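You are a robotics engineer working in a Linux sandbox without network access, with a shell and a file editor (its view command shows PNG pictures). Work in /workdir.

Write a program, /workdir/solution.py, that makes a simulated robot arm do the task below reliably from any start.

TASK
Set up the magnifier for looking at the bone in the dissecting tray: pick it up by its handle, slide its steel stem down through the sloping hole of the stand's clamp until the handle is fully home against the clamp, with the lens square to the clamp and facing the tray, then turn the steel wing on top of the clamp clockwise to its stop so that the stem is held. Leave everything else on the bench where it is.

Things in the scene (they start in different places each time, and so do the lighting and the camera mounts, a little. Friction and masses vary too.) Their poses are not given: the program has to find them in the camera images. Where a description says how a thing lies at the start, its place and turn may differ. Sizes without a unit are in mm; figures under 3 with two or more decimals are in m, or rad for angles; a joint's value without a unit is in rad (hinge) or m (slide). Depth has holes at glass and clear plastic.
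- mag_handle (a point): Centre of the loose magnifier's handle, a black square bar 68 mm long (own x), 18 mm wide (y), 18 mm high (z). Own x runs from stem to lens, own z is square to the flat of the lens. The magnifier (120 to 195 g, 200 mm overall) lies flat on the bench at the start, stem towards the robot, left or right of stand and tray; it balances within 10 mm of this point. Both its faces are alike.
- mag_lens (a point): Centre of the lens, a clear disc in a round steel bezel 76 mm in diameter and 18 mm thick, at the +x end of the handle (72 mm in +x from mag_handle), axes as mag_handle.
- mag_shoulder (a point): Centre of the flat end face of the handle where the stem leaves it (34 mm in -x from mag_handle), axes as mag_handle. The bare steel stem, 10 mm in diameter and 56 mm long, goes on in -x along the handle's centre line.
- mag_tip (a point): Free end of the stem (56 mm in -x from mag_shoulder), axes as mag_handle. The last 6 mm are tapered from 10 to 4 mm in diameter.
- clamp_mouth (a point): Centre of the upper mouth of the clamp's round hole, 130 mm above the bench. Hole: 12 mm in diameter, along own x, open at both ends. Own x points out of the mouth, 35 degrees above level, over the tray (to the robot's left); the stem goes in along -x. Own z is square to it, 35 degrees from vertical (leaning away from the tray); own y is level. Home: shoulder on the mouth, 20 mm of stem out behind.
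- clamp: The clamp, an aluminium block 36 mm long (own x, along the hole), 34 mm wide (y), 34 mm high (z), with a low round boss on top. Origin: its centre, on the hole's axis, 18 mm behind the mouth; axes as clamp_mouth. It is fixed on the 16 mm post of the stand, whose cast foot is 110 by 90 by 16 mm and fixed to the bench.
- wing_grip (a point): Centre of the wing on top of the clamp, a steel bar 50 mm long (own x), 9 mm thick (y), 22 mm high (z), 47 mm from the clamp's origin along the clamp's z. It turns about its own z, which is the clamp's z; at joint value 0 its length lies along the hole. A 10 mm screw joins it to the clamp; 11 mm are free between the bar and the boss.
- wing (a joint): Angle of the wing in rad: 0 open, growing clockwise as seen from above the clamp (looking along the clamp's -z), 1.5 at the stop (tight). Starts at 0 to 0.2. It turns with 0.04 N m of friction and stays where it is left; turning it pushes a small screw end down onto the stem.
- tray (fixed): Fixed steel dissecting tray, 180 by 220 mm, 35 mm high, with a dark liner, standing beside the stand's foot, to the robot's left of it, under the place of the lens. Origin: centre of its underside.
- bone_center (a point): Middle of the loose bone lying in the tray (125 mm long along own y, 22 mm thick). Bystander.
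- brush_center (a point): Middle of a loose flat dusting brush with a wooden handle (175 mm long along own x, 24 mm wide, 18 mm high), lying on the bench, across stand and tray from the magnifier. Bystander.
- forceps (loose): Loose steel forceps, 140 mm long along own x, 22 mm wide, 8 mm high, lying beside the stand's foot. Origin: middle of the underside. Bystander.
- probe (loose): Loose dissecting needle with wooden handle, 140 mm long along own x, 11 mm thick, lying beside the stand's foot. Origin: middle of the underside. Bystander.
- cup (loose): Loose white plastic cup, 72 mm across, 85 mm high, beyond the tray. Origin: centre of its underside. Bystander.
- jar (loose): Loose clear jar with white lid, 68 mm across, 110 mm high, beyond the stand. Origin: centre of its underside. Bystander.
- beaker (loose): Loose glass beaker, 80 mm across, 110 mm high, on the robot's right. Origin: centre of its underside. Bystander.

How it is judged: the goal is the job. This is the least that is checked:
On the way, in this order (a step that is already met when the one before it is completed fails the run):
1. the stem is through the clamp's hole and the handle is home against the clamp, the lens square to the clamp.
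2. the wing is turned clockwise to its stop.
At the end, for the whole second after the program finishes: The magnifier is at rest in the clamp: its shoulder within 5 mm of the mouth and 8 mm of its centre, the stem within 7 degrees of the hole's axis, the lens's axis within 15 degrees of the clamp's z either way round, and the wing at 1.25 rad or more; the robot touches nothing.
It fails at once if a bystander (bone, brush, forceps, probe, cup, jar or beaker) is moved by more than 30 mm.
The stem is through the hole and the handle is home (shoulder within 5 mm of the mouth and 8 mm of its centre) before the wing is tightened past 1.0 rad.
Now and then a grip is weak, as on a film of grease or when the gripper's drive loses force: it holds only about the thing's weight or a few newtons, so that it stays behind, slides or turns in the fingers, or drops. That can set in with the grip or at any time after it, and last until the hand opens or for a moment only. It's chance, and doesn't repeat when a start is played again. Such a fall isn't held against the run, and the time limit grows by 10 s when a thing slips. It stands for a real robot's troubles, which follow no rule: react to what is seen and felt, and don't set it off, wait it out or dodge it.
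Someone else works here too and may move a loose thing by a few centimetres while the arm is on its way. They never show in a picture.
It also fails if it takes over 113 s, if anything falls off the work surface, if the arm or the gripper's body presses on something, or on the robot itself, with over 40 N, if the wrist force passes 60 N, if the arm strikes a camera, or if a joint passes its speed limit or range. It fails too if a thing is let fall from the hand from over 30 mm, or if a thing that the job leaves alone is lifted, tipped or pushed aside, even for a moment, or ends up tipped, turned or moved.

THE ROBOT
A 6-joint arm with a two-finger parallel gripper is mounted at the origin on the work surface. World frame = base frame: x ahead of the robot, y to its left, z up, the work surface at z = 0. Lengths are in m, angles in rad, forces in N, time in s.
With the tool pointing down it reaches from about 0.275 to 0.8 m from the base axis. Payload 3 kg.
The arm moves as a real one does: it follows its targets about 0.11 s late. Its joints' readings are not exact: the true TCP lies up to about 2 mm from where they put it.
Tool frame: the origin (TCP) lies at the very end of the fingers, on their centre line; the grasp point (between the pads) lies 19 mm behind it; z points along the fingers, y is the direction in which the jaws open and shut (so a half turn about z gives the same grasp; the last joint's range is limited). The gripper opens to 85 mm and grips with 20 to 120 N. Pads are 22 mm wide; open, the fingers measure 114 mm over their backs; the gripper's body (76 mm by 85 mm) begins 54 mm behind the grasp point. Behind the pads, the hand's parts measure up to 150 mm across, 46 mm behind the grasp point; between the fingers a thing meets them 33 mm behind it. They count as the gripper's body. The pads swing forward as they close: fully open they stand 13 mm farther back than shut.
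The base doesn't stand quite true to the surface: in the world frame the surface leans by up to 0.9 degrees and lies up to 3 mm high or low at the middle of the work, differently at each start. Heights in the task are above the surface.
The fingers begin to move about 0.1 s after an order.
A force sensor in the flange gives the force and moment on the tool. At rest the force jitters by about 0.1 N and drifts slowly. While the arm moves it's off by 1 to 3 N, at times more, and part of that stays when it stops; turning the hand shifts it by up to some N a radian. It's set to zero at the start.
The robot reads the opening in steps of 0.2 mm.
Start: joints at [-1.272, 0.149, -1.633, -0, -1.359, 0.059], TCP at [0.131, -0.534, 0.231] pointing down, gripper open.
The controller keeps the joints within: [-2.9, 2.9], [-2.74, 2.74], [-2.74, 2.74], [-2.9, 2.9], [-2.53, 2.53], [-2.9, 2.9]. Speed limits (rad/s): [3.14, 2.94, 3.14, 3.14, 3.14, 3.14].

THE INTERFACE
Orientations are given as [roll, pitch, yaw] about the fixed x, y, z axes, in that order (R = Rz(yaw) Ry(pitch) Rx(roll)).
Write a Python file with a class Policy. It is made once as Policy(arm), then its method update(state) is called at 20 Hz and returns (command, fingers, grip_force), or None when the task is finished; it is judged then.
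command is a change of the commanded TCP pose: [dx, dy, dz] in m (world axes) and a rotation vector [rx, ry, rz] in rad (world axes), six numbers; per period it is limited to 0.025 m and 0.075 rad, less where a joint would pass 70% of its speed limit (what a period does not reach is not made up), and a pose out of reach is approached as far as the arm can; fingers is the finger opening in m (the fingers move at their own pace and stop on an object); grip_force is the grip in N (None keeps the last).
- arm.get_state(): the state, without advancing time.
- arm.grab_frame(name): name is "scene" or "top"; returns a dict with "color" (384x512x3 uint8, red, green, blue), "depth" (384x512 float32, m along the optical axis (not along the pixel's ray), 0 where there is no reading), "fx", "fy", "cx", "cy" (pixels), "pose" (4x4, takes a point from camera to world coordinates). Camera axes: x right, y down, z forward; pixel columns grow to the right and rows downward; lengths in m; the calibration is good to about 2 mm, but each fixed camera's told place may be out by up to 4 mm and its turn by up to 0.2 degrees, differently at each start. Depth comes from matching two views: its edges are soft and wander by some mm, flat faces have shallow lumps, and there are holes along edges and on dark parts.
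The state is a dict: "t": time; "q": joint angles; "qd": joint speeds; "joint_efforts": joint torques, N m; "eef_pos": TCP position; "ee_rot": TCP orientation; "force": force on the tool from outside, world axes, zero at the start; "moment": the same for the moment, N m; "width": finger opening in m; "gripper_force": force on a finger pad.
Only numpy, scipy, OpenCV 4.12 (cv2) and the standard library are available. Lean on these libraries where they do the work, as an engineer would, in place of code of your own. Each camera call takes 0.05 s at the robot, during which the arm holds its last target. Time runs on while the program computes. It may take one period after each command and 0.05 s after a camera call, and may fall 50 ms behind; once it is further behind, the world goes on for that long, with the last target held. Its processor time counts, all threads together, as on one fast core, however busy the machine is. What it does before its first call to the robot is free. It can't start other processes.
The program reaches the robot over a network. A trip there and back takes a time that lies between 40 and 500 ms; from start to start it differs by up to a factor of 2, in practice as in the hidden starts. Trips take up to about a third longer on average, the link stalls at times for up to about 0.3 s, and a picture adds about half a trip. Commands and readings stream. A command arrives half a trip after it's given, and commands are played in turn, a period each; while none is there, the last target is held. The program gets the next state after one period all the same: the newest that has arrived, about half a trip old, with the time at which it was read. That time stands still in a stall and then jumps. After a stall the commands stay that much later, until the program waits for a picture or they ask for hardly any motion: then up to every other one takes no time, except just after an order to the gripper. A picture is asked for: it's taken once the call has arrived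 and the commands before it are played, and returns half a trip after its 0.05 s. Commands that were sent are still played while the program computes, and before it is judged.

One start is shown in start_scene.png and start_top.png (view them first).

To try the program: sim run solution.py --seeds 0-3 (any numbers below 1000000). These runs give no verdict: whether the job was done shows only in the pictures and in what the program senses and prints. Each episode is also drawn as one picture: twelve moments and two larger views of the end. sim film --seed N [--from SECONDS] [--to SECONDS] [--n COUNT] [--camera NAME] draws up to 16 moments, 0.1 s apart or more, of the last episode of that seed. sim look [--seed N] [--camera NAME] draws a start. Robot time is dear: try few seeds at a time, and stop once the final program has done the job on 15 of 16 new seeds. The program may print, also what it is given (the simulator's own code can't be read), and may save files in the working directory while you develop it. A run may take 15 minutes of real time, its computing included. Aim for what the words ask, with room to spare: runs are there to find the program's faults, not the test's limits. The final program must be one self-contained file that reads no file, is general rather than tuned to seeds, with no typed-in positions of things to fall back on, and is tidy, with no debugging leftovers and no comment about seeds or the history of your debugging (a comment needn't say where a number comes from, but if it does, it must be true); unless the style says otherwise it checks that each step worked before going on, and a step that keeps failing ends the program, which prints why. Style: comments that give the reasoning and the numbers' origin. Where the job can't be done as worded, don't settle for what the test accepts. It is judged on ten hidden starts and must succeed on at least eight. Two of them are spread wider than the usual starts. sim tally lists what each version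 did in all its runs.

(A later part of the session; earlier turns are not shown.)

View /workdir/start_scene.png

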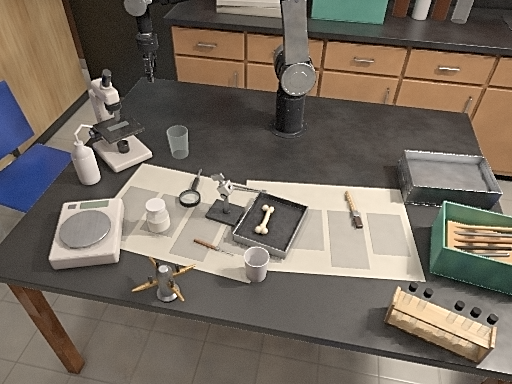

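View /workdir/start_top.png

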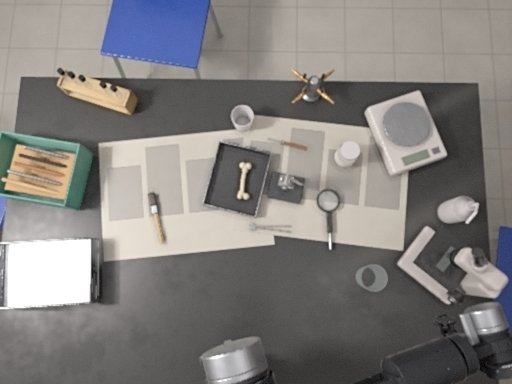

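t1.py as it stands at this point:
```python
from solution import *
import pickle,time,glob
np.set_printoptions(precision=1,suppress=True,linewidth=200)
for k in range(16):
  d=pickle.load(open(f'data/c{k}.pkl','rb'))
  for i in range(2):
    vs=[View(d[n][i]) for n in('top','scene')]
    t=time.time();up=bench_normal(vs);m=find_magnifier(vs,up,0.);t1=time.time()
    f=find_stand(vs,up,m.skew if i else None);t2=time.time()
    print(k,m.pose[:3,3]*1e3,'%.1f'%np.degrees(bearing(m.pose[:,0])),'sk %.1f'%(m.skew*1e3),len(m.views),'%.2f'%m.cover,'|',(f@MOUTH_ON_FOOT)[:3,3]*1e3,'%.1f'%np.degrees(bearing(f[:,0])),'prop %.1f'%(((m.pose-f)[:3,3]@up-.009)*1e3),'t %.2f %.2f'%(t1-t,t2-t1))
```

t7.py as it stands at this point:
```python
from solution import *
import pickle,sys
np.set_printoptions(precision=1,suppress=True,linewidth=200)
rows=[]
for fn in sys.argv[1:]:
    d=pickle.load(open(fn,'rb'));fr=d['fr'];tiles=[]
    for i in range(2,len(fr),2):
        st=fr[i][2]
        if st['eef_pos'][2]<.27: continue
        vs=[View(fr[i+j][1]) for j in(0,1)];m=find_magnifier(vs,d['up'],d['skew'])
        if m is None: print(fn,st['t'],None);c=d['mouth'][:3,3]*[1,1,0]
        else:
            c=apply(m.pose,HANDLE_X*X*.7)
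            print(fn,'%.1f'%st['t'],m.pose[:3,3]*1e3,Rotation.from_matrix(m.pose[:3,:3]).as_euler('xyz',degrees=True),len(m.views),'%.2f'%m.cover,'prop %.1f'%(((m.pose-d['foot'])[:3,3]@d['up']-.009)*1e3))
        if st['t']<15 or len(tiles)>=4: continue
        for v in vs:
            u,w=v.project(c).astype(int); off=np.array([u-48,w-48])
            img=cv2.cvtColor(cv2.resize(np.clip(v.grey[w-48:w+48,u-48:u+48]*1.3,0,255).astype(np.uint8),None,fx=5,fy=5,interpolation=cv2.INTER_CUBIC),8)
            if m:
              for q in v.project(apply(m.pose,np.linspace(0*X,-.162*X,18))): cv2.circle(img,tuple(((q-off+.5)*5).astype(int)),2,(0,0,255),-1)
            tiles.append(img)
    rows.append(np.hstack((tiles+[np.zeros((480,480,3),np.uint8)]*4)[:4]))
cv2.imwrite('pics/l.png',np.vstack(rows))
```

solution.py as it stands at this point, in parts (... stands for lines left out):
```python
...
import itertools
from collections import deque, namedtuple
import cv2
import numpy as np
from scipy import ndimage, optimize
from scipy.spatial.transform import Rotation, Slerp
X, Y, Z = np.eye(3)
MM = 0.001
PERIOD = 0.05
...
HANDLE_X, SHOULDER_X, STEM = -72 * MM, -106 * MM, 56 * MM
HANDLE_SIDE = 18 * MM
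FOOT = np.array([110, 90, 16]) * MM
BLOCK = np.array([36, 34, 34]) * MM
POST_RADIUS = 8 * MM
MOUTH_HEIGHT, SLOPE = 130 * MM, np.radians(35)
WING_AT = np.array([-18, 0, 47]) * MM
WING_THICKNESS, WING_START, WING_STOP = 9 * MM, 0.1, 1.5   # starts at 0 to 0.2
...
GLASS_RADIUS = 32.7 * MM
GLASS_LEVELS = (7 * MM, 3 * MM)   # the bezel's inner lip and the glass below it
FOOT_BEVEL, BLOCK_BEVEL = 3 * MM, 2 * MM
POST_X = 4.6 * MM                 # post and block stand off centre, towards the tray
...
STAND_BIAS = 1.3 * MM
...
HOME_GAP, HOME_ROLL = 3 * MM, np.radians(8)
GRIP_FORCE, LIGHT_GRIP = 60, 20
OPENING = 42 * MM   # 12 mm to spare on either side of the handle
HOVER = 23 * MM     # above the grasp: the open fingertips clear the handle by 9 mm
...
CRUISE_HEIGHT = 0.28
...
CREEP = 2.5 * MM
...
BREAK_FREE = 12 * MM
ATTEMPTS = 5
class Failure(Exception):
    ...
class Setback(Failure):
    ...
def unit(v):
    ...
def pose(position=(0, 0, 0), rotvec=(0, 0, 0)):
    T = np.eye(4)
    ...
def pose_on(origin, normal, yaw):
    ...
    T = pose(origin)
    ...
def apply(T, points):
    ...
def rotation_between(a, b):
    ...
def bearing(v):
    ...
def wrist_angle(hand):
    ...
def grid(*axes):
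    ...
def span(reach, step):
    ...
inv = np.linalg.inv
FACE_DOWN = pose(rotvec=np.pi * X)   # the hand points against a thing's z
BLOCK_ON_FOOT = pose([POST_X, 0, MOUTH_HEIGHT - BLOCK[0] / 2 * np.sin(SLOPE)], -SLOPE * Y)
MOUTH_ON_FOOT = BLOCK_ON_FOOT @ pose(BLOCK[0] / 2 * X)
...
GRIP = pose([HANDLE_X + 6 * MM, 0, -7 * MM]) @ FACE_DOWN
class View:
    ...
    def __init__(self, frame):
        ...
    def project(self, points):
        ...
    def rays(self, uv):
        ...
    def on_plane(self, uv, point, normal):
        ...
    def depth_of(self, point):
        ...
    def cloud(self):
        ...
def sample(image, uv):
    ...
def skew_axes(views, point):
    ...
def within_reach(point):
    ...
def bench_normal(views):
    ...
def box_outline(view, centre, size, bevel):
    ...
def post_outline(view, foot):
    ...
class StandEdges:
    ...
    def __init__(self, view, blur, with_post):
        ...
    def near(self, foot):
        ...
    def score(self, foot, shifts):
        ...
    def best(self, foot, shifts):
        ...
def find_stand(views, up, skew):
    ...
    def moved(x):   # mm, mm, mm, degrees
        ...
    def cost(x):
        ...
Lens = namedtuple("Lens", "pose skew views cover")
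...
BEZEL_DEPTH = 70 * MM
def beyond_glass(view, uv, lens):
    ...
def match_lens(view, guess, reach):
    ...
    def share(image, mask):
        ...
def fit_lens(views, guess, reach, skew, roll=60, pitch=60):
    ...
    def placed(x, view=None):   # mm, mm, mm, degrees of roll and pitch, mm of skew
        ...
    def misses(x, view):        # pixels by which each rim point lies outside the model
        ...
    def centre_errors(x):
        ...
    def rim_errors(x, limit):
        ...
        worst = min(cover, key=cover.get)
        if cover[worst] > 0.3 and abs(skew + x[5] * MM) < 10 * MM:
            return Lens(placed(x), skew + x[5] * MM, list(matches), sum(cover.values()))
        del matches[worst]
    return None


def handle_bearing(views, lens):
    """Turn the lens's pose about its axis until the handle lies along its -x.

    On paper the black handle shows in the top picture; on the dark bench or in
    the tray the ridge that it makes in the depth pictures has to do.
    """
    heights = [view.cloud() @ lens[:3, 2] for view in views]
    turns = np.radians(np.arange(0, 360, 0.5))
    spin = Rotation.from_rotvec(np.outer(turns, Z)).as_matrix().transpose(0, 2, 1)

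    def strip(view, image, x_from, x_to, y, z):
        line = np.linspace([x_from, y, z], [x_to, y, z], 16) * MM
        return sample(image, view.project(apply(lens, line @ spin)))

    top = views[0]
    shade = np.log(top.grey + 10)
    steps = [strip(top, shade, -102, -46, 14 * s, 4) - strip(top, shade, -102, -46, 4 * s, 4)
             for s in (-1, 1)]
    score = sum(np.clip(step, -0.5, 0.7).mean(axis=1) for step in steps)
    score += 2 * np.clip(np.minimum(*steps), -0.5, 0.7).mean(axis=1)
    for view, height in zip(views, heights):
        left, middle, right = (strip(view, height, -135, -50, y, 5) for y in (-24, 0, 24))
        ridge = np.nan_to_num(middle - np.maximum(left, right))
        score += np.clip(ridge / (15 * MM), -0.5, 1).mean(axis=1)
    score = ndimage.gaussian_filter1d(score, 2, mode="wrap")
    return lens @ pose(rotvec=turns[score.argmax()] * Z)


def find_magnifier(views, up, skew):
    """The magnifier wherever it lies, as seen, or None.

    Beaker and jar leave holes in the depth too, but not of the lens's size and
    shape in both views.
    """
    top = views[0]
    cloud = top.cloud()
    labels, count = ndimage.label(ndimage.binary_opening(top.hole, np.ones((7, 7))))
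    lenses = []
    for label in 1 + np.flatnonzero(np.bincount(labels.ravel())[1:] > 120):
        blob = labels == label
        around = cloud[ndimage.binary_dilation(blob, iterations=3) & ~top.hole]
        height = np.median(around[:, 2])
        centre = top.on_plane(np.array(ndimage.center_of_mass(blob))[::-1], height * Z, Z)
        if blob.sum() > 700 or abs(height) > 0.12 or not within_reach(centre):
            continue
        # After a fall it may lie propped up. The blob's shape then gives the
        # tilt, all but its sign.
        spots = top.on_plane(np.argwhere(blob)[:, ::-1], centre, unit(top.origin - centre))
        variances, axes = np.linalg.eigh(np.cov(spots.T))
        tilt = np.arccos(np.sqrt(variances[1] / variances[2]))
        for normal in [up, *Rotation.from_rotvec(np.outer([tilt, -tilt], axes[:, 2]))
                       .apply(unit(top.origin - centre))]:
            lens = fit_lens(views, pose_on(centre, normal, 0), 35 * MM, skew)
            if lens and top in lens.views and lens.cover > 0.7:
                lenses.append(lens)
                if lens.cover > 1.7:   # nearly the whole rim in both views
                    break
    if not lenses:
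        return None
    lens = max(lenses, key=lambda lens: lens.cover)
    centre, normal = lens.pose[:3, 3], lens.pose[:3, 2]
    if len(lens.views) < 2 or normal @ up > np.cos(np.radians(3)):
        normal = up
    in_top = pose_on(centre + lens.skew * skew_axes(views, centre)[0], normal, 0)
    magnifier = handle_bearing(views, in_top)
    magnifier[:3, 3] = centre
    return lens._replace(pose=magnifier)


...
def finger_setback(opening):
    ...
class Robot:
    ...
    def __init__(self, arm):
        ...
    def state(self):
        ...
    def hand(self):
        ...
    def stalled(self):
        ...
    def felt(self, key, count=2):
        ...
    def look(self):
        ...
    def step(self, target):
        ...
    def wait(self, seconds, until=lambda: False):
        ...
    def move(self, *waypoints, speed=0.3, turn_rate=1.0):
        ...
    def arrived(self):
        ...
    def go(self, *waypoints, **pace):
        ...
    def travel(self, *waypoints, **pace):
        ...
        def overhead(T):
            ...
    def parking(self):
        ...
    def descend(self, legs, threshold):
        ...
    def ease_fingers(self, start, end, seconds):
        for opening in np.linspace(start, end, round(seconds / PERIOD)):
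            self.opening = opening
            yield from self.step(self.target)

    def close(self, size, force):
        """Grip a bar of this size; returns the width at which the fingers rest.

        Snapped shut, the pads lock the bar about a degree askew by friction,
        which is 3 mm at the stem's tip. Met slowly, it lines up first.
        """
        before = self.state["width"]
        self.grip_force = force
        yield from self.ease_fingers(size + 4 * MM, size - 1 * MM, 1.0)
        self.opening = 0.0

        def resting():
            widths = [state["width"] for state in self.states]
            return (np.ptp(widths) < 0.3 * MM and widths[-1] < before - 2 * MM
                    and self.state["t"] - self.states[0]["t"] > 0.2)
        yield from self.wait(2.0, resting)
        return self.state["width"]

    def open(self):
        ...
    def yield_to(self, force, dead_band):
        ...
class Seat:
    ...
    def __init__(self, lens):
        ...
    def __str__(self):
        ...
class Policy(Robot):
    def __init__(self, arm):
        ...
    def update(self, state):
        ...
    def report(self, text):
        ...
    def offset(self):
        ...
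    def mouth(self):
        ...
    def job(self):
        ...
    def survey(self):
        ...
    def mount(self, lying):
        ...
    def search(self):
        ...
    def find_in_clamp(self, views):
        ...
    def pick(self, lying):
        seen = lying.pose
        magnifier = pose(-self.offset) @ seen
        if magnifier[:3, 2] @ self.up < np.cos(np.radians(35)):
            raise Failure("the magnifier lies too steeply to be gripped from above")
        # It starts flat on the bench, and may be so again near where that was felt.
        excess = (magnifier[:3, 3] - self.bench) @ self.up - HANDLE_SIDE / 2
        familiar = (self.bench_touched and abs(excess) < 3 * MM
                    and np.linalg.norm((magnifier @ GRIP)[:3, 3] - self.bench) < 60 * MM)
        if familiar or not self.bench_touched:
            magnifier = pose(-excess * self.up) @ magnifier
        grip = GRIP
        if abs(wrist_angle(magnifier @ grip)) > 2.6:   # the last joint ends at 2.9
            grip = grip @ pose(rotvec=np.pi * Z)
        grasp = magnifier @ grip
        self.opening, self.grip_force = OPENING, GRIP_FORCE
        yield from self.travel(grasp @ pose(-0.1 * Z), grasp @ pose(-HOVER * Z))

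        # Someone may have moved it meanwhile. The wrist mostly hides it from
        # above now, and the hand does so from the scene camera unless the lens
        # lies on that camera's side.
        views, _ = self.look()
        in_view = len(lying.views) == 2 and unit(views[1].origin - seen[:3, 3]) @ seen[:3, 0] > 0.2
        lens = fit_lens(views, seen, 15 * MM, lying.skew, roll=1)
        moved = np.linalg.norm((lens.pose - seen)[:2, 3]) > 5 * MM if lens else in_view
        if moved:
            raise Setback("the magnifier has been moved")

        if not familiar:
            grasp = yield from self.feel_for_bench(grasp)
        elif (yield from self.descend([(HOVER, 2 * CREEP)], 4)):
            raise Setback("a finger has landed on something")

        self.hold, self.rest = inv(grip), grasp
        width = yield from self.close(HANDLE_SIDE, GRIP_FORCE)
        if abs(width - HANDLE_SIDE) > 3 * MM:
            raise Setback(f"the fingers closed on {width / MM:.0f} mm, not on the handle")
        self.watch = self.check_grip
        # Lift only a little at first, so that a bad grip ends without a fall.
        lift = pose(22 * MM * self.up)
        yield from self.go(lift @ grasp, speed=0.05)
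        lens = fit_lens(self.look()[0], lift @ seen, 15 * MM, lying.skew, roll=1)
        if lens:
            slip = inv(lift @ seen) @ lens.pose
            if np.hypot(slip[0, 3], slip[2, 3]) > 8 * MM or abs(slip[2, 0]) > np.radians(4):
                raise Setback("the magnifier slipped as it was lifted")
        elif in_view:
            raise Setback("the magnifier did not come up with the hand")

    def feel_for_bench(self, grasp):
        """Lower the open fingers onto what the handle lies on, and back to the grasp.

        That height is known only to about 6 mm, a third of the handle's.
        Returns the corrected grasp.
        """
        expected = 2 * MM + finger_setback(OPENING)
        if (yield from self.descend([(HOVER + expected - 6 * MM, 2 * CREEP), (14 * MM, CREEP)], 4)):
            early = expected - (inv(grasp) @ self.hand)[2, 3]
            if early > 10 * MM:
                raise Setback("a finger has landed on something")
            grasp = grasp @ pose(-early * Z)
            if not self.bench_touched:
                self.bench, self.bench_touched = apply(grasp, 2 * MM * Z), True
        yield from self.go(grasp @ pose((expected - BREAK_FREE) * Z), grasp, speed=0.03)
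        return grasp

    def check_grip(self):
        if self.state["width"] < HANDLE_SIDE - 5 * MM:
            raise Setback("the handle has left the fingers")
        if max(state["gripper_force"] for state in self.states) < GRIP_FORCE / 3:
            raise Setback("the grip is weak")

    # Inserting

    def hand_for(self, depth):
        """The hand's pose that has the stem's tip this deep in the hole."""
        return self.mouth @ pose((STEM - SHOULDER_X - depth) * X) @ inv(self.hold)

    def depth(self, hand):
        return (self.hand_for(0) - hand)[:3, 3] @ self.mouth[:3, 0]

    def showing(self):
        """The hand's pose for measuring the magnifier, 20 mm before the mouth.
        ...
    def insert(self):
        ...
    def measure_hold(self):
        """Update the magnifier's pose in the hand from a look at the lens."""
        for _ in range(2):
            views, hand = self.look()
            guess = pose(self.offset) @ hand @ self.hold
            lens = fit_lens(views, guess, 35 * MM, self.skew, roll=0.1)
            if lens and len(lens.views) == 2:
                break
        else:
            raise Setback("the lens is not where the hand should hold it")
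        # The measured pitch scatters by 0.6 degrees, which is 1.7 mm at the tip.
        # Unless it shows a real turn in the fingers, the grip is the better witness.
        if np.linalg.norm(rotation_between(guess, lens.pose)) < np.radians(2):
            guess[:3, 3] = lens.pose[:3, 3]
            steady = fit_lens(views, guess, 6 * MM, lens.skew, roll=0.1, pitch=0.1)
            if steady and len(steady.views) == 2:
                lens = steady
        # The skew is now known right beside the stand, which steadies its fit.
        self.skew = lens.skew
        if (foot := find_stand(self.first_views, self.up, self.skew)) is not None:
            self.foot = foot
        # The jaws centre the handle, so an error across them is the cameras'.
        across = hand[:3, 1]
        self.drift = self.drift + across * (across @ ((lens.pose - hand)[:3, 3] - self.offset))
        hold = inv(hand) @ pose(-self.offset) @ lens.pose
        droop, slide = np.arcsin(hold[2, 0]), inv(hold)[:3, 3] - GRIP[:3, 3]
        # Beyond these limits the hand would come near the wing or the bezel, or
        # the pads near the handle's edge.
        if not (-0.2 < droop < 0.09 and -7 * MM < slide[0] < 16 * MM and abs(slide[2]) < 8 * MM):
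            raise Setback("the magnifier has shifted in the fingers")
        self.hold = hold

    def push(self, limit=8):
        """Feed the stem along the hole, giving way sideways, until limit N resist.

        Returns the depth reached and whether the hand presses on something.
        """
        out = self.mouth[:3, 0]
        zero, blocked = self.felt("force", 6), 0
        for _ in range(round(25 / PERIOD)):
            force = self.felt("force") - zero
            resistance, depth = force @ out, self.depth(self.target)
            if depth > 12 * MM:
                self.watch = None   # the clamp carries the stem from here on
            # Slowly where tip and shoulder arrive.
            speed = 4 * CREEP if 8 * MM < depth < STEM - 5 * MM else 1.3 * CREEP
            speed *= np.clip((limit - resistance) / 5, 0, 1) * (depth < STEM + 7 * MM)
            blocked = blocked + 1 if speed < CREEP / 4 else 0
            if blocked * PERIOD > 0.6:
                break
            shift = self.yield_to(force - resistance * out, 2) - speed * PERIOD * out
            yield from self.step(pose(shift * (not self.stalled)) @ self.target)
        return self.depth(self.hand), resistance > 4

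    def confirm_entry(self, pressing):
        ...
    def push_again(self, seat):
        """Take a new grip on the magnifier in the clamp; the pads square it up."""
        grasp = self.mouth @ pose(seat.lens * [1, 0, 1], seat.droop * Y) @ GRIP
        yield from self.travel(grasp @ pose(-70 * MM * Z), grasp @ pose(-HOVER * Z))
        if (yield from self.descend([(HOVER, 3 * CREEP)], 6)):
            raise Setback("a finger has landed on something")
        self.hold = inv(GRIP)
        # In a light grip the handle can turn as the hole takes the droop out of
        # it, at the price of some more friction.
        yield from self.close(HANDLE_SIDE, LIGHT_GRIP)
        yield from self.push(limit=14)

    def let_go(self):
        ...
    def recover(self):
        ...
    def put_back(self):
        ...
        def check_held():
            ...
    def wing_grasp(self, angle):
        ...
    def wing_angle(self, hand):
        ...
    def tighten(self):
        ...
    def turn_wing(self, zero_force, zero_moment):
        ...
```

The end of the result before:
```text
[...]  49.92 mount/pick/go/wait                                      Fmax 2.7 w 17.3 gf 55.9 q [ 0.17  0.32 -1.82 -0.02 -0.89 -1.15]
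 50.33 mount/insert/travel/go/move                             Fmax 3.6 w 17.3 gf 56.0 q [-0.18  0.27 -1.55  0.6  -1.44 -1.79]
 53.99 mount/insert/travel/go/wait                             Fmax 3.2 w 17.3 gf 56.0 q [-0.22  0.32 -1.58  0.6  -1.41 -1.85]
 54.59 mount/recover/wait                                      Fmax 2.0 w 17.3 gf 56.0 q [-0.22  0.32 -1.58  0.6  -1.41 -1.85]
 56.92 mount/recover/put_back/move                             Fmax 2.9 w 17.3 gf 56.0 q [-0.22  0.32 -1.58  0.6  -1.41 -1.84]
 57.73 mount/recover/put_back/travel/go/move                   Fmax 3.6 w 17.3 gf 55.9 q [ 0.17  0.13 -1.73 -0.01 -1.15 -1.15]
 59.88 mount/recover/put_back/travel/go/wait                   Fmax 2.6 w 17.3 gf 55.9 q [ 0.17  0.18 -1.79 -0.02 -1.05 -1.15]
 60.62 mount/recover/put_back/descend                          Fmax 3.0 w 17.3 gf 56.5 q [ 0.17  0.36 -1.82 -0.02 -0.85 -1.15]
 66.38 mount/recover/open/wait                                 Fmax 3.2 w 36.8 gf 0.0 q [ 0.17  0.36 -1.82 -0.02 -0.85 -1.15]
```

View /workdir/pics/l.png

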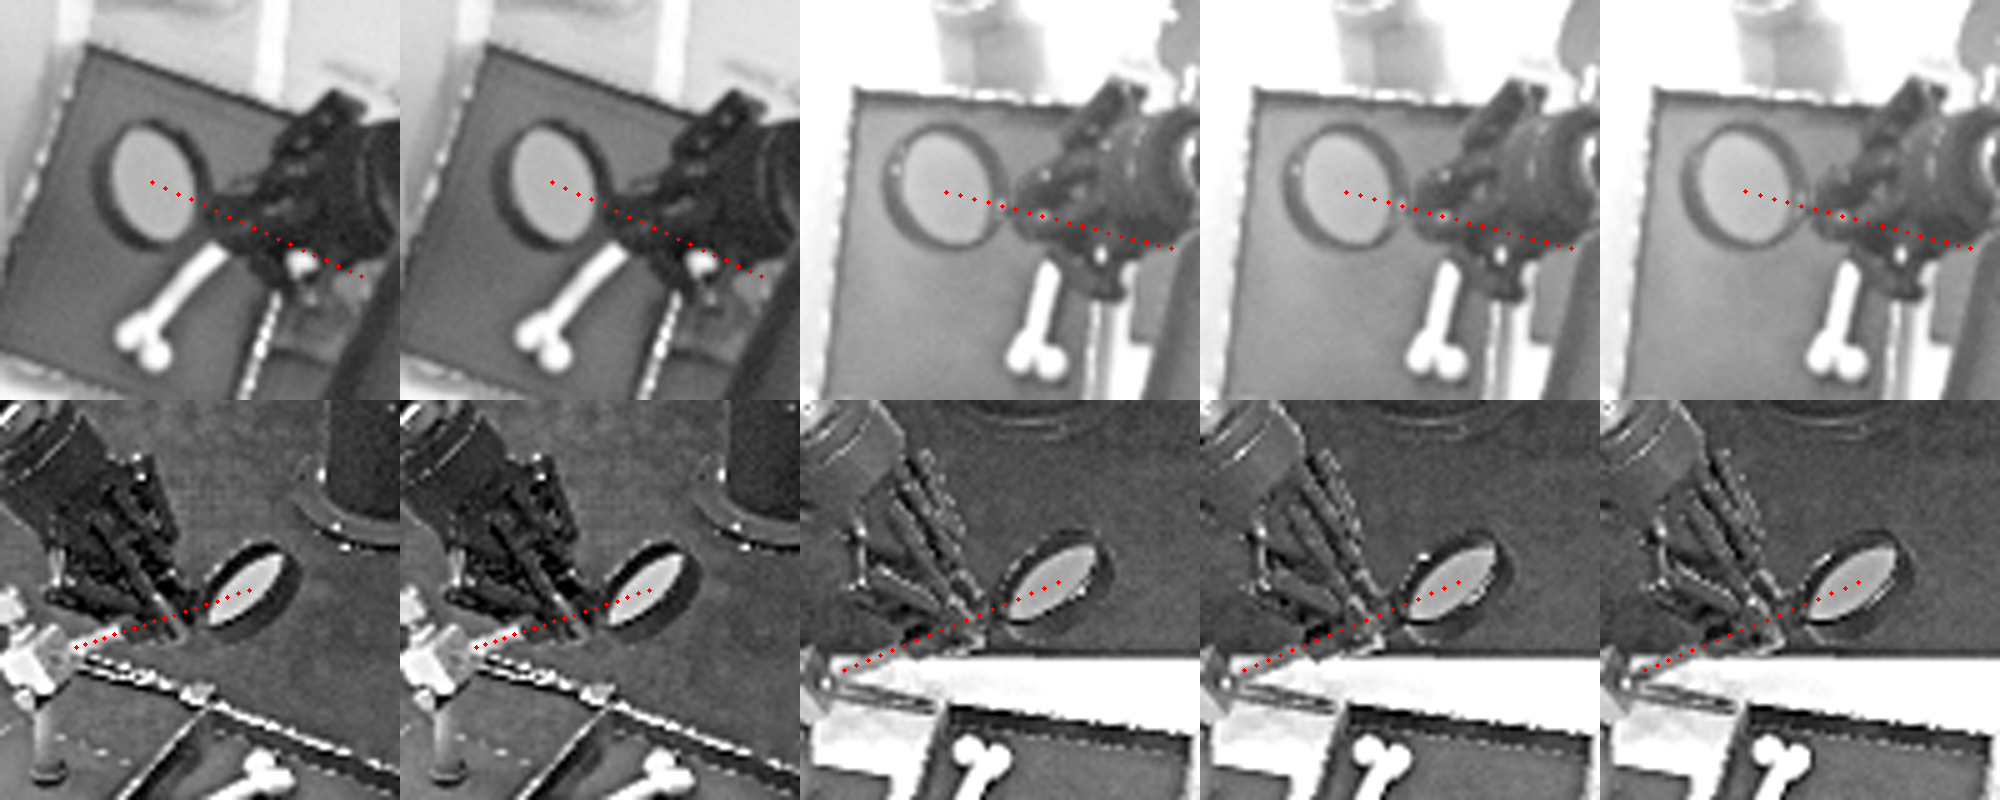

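```bash
cd /workdir; python3 - <<'E'
s=open('solution.py').read()
def rep(a,b):
    global s
    assert s.count(a)==1,(s.count(a),a)
    s=s.replace(a,b)
a=s.index("def handle_bearing"); b=s.index("def find_magnifier")
s=s[:a]+'''def turn_to_handle(views, lens, skew):
    """Turn the lens's pose about its axis until the handle lies along its -x.

    Three cues vote, so that one is left on any ground: the black handle seen
    from above, the bright stem, and the ridge both make in the depth pictures.
    """
    turns = np.radians(np.arange(0, 360, 0.5))
    spin = Rotation.from_rotvec(np.outer(turns, Z)).as_matrix().transpose(0, 2, 1)
    score = np.zeros(len(turns))
    for view, axis in zip(views, skew_axes(views, lens[:3, 3])):
        def strips(image, x_range, ys, z):
            """Per y (all in mm), the image along a line of the magnifier, for every turn."""
            lines = [np.linspace([x_range[0], y, z], [x_range[1], y, z], 16) * MM for y in ys]
            return [sample(image, view.project(apply(lens, line @ spin) + skew * axis))
                    for line in lines]

        shade = np.log(view.grey + 10)
        if view is views[0]:   # from the side the handle's top often glares
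            left, left_in, right_in, right = strips(shade, (-102, -46), (-14, -4, 4, 14), 4)
            steps = np.clip([left - left_in, right - right_in], -0.5, 0.7)
            score += (steps.sum(axis=0) + 2 * steps.min(axis=0)).mean(axis=1)
        left, middle, right = strips(shade, (-154, -110), (-10, 0, 10), 0)
        score += 2 * np.clip(middle - np.maximum(left, right), 0, 0.7).mean(axis=1)
        left, middle, right = strips(view.cloud() @ lens[:3, 2], (-135, -50), (-24, 0, 24), 5)
        ridge = np.nan_to_num(middle - np.maximum(left, right))
        score += np.clip(ridge / (15 * MM), -0.5, 1).mean(axis=1)
    score = ndimage.gaussian_filter1d(score, 2, mode="wrap")
    return lens @ pose(rotvec=turns[score.argmax()] * Z)


'''+s[b:]
rep('''    in_top = pose_on(centre + lens.skew * skew_axes(views, centre)[0], normal, 0)
    magnifier = handle_bearing(views, in_top)
    magnifier[:3, 3] = centre
    return lens._replace(pose=magnifier)
''','''    return lens._replace(pose=turn_to_handle(views, pose_on(centre, normal, 0), lens.skew))
''')
a=s.index("        # It starts flat on the bench, and may"); b=s.index("        if abs(wrist_angle(magnifier @ grip))")
s=s[:a]+'''        # It starts flat on the bench. Later it may lie on the tray's rim or the
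        # bone, so the fingers then go by the cameras and keep 2 mm higher.
        excess = (magnifier[:3, 3] - self.bench) @ self.up - HANDLE_SIDE / 2
        if not self.bench_touched or abs(excess) < 3 * MM:
            magnifier = pose(-excess * self.up) @ magnifier
        grip = pose(2 * MM * Z * self.bench_touched) @ GRIP
'''+s[b:]
rep("        if not familiar:\n","        if not self.bench_touched:\n")
a=s.index("    def feel_for_bench"); b=s.index("    def check_grip")
s=s[:a]+'''    def feel_for_bench(self, grasp):
        """Touch the bench beside the handle, and return to a corrected grasp.

        Until now its height is known only to about 6 mm, a third of the handle's.
        """
        expected = 2 * MM + finger_setback(OPENING)
        legs = [(HOVER + expected - 6 * MM, 2 * CREEP), (16 * MM, CREEP)]
        if not (yield from self.descend(legs, 4)):
            raise Setback("the bench is not where it should be")
        early = expected - (inv(grasp) @ self.hand)[2, 3]
        if early > 10 * MM:
            raise Setback("a finger has landed on something")
        grasp = grasp @ pose(-early * Z)
        self.bench, self.bench_touched = apply(grasp, 2 * MM * Z), True
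        yield from self.go(grasp @ pose((expected - BREAK_FREE) * Z), grasp, speed=0.03)
        return grasp

    def grip_handle(self):
        # A handle that lies flat between the pads reads 16.4 to 16.7 mm under
        # this force (measured). More means askew, and each squeeze lessens that.
        for _ in range(3):
            width = yield from self.close(HANDLE_SIDE, GRIP_FORCE)
            if width < 17 * MM:
                break
        if abs(width - HANDLE_SIDE) > 3 * MM:
            raise Setback(f"the fingers closed on {width / MM:.0f} mm, not on the handle")
        self.watch = self.check_grip

'''+s[b:]
rep('''        width = yield from self.close(HANDLE_SIDE, GRIP_FORCE)
        if abs(width - HANDLE_SIDE) > 3 * MM:
            raise Setback(f"the fingers closed on {width / MM:.0f} mm, not on the handle")
        self.watch = self.check_grip
        # Lift''','''        yield from self.grip_handle()
        # Lift''')
rep('''        before = self.state["width"]
        self.grip_force = force
''','''        self.grip_force = force
''')
rep('''        self.opening = 0.0

        def resting():
            widths = [state["width"] for state in self.states]
            return (np.ptp(widths) < 0.3 * MM and widths[-1] < before - 2 * MM
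                    and self.state["t"] - self.states[0]["t"] > 0.2)
        yield from self.wait(2.0, resting)
''','''        self.opening = 0.0

        def squeezing():
            return min(state["gripper_force"] for state in list(self.states)[-3:]) > 0.85 * force
        # A weak grip never gets there; the callers find that out.
        yield from self.wait(1.2, squeezing)
        yield from self.wait(0.15)
''')
rep("Snapped shut, the pads lock the bar about a degree askew by friction,\n        which is 3 mm at the stem's tip. Met slowly, it lines up first.","Friction on the pads can lock the bar askew, and a degree of that is\n        3 mm at the stem's tip. Met slowly, the bar has time to line up.")
rep('''        # In a light grip the handle can turn as the hole takes the droop out of
        # it, at the price of some more friction.
        yield from self.close(HANDLE_SIDE, LIGHT_GRIP)
        yield from self.push(limit=14)
''','''        yield from self.grip_handle()
        if STEM - seat.gap > BLOCK[0] + 4 * MM:
            yield from self.push()
        else:
            # A stem that is not right through droops more than the hole will
            # allow further in, and wedges when pushed. It does come out freely.
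            out = pose((STEM - seat.gap + 15 * MM) * self.hold[:3, 0])
            yield from self.go(grasp @ out, speed=0.02)
            yield from self.insert()
''')
rep('''    def push(self, limit=8):
        """Feed the stem along the hole, giving way sideways, until limit N resist.
''','''    def push(self):
        """Feed the stem along the hole, giving way sideways, until 8 N resist.
''')
rep("(limit - resistance)","(8 - resistance)")
rep("abs(slide[2]) < 8 * MM","abs(slide[2]) < 9 * MM")
open('solution.py','w').write(s)
E
OMP_NUM_THREADS=1 python3 t1.py | awk 'NR%2==0' | cut -c1-45; python3 t7.py logs/r296771* logs/r274490* logs/r335347* old/r313413_22768.pkl
```

View /workdir/pics/l.png

```text
0 [497.5 386.3   1.8] 8.5 sk 1.6 2 2.00 | [53
1 [ 530.1 -437.4    7.1] -26.0 sk -2.0 2 1.99
2 [ 569.6 -256.2    9.3] -21.0 sk -0.6 2 1.97
3 [635.8 298.7   5.8] 28.5 sk -1.7 2 1.97 | [
4 [632.  327.4  15.5] 12.5 sk -2.7 2 1.99 | [
5 [ 632.  -191.3    7.1] 17.0 sk 1.9 2 1.97 |
6 [566.7 403.6   0.7] 31.0 sk 1.6 2 2.00 | [ 
7 [ 515.4 -232.     4.7] 20.0 sk 1.4 2 1.97 |
8 [604.4 210.3  -0.4] -13.5 sk -0.7 2 1.93 | 
9 [587.4 292.1   6. ] 23.5 sk -1.7 2 1.96 | [
10 [ 611.6 -233.7    9.7] 4.0 sk 0.6 2 1.93 |
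11 [621.3 243.7   6.6] 1.0 sk -0.9 2 2.01 | [
12 [471.9 352.9   7.7] 19.0 sk -2.0 2 1.91 | 
13 [ 513.1 -377.8   12.9] 8.5 sk -1.2 2 2.01 
14 [526.2 186.7  16. ] -25.5 sk -1.2 2 1.95 |
15 [ 485.  -304.8   14.7] 4.0 sk 0.1 2 2.03 |
logs/r296771_23581.pkl 30.8 [556.9 -30.7  27.5] [-7.1  5.  78.5] 2 1.71 prop 11.2
logs/r296771_23581.pkl 45.9 [556.8 -30.9  27.6] [-6.2  6.8 80.5] 2 1.66 prop 11.3
logs/r296771_23581.pkl 74.6 [556.4 -32.9  26.6] [-7.4  4.6 75.5] 2 1.80 prop 10.3
logs/r274490_23683.pkl 12.0 [ 478.9 -325.4    9.5] [-0.9 -0.5 14. ] 2 1.92 prop -0.9
logs/r274490_23683.pkl 40.4 [530.6 -24.1  28.6] [19.   1.7 91.9] 2 1.60 prop 21.4
logs/r274490_23683.pkl 54.8 [531.6 -24.2  28.1] [17.7  3.1 89. ] 2 1.42 prop 21.0
logs/r274490_23683.pkl 69.7 [531.5 -24.2  27.9] [17.1  3.6 87.6] 2 1.38 prop 20.8
logs/r274490_23683.pkl 84.6 [531.6 -23.9  28.2] [17.7  2.4 88.1] 2 1.43 prop 21.0
logs/r335347_23716.pkl 29.6 [594.6 127.   43.7] [-6.5 -1.6 78.6] 2 1.83 prop 30.5
logs/r335347_23716.pkl 72.3 [594.3 127.1  44.2] [-6.6 -2.3 76.6] 2 1.75 prop 31.1
old/r313413_22768.pkl 35.3 [476.6 149.7  42.3] [-3.4 -2.6 80. ] 2 1.95 prop 37.4
```

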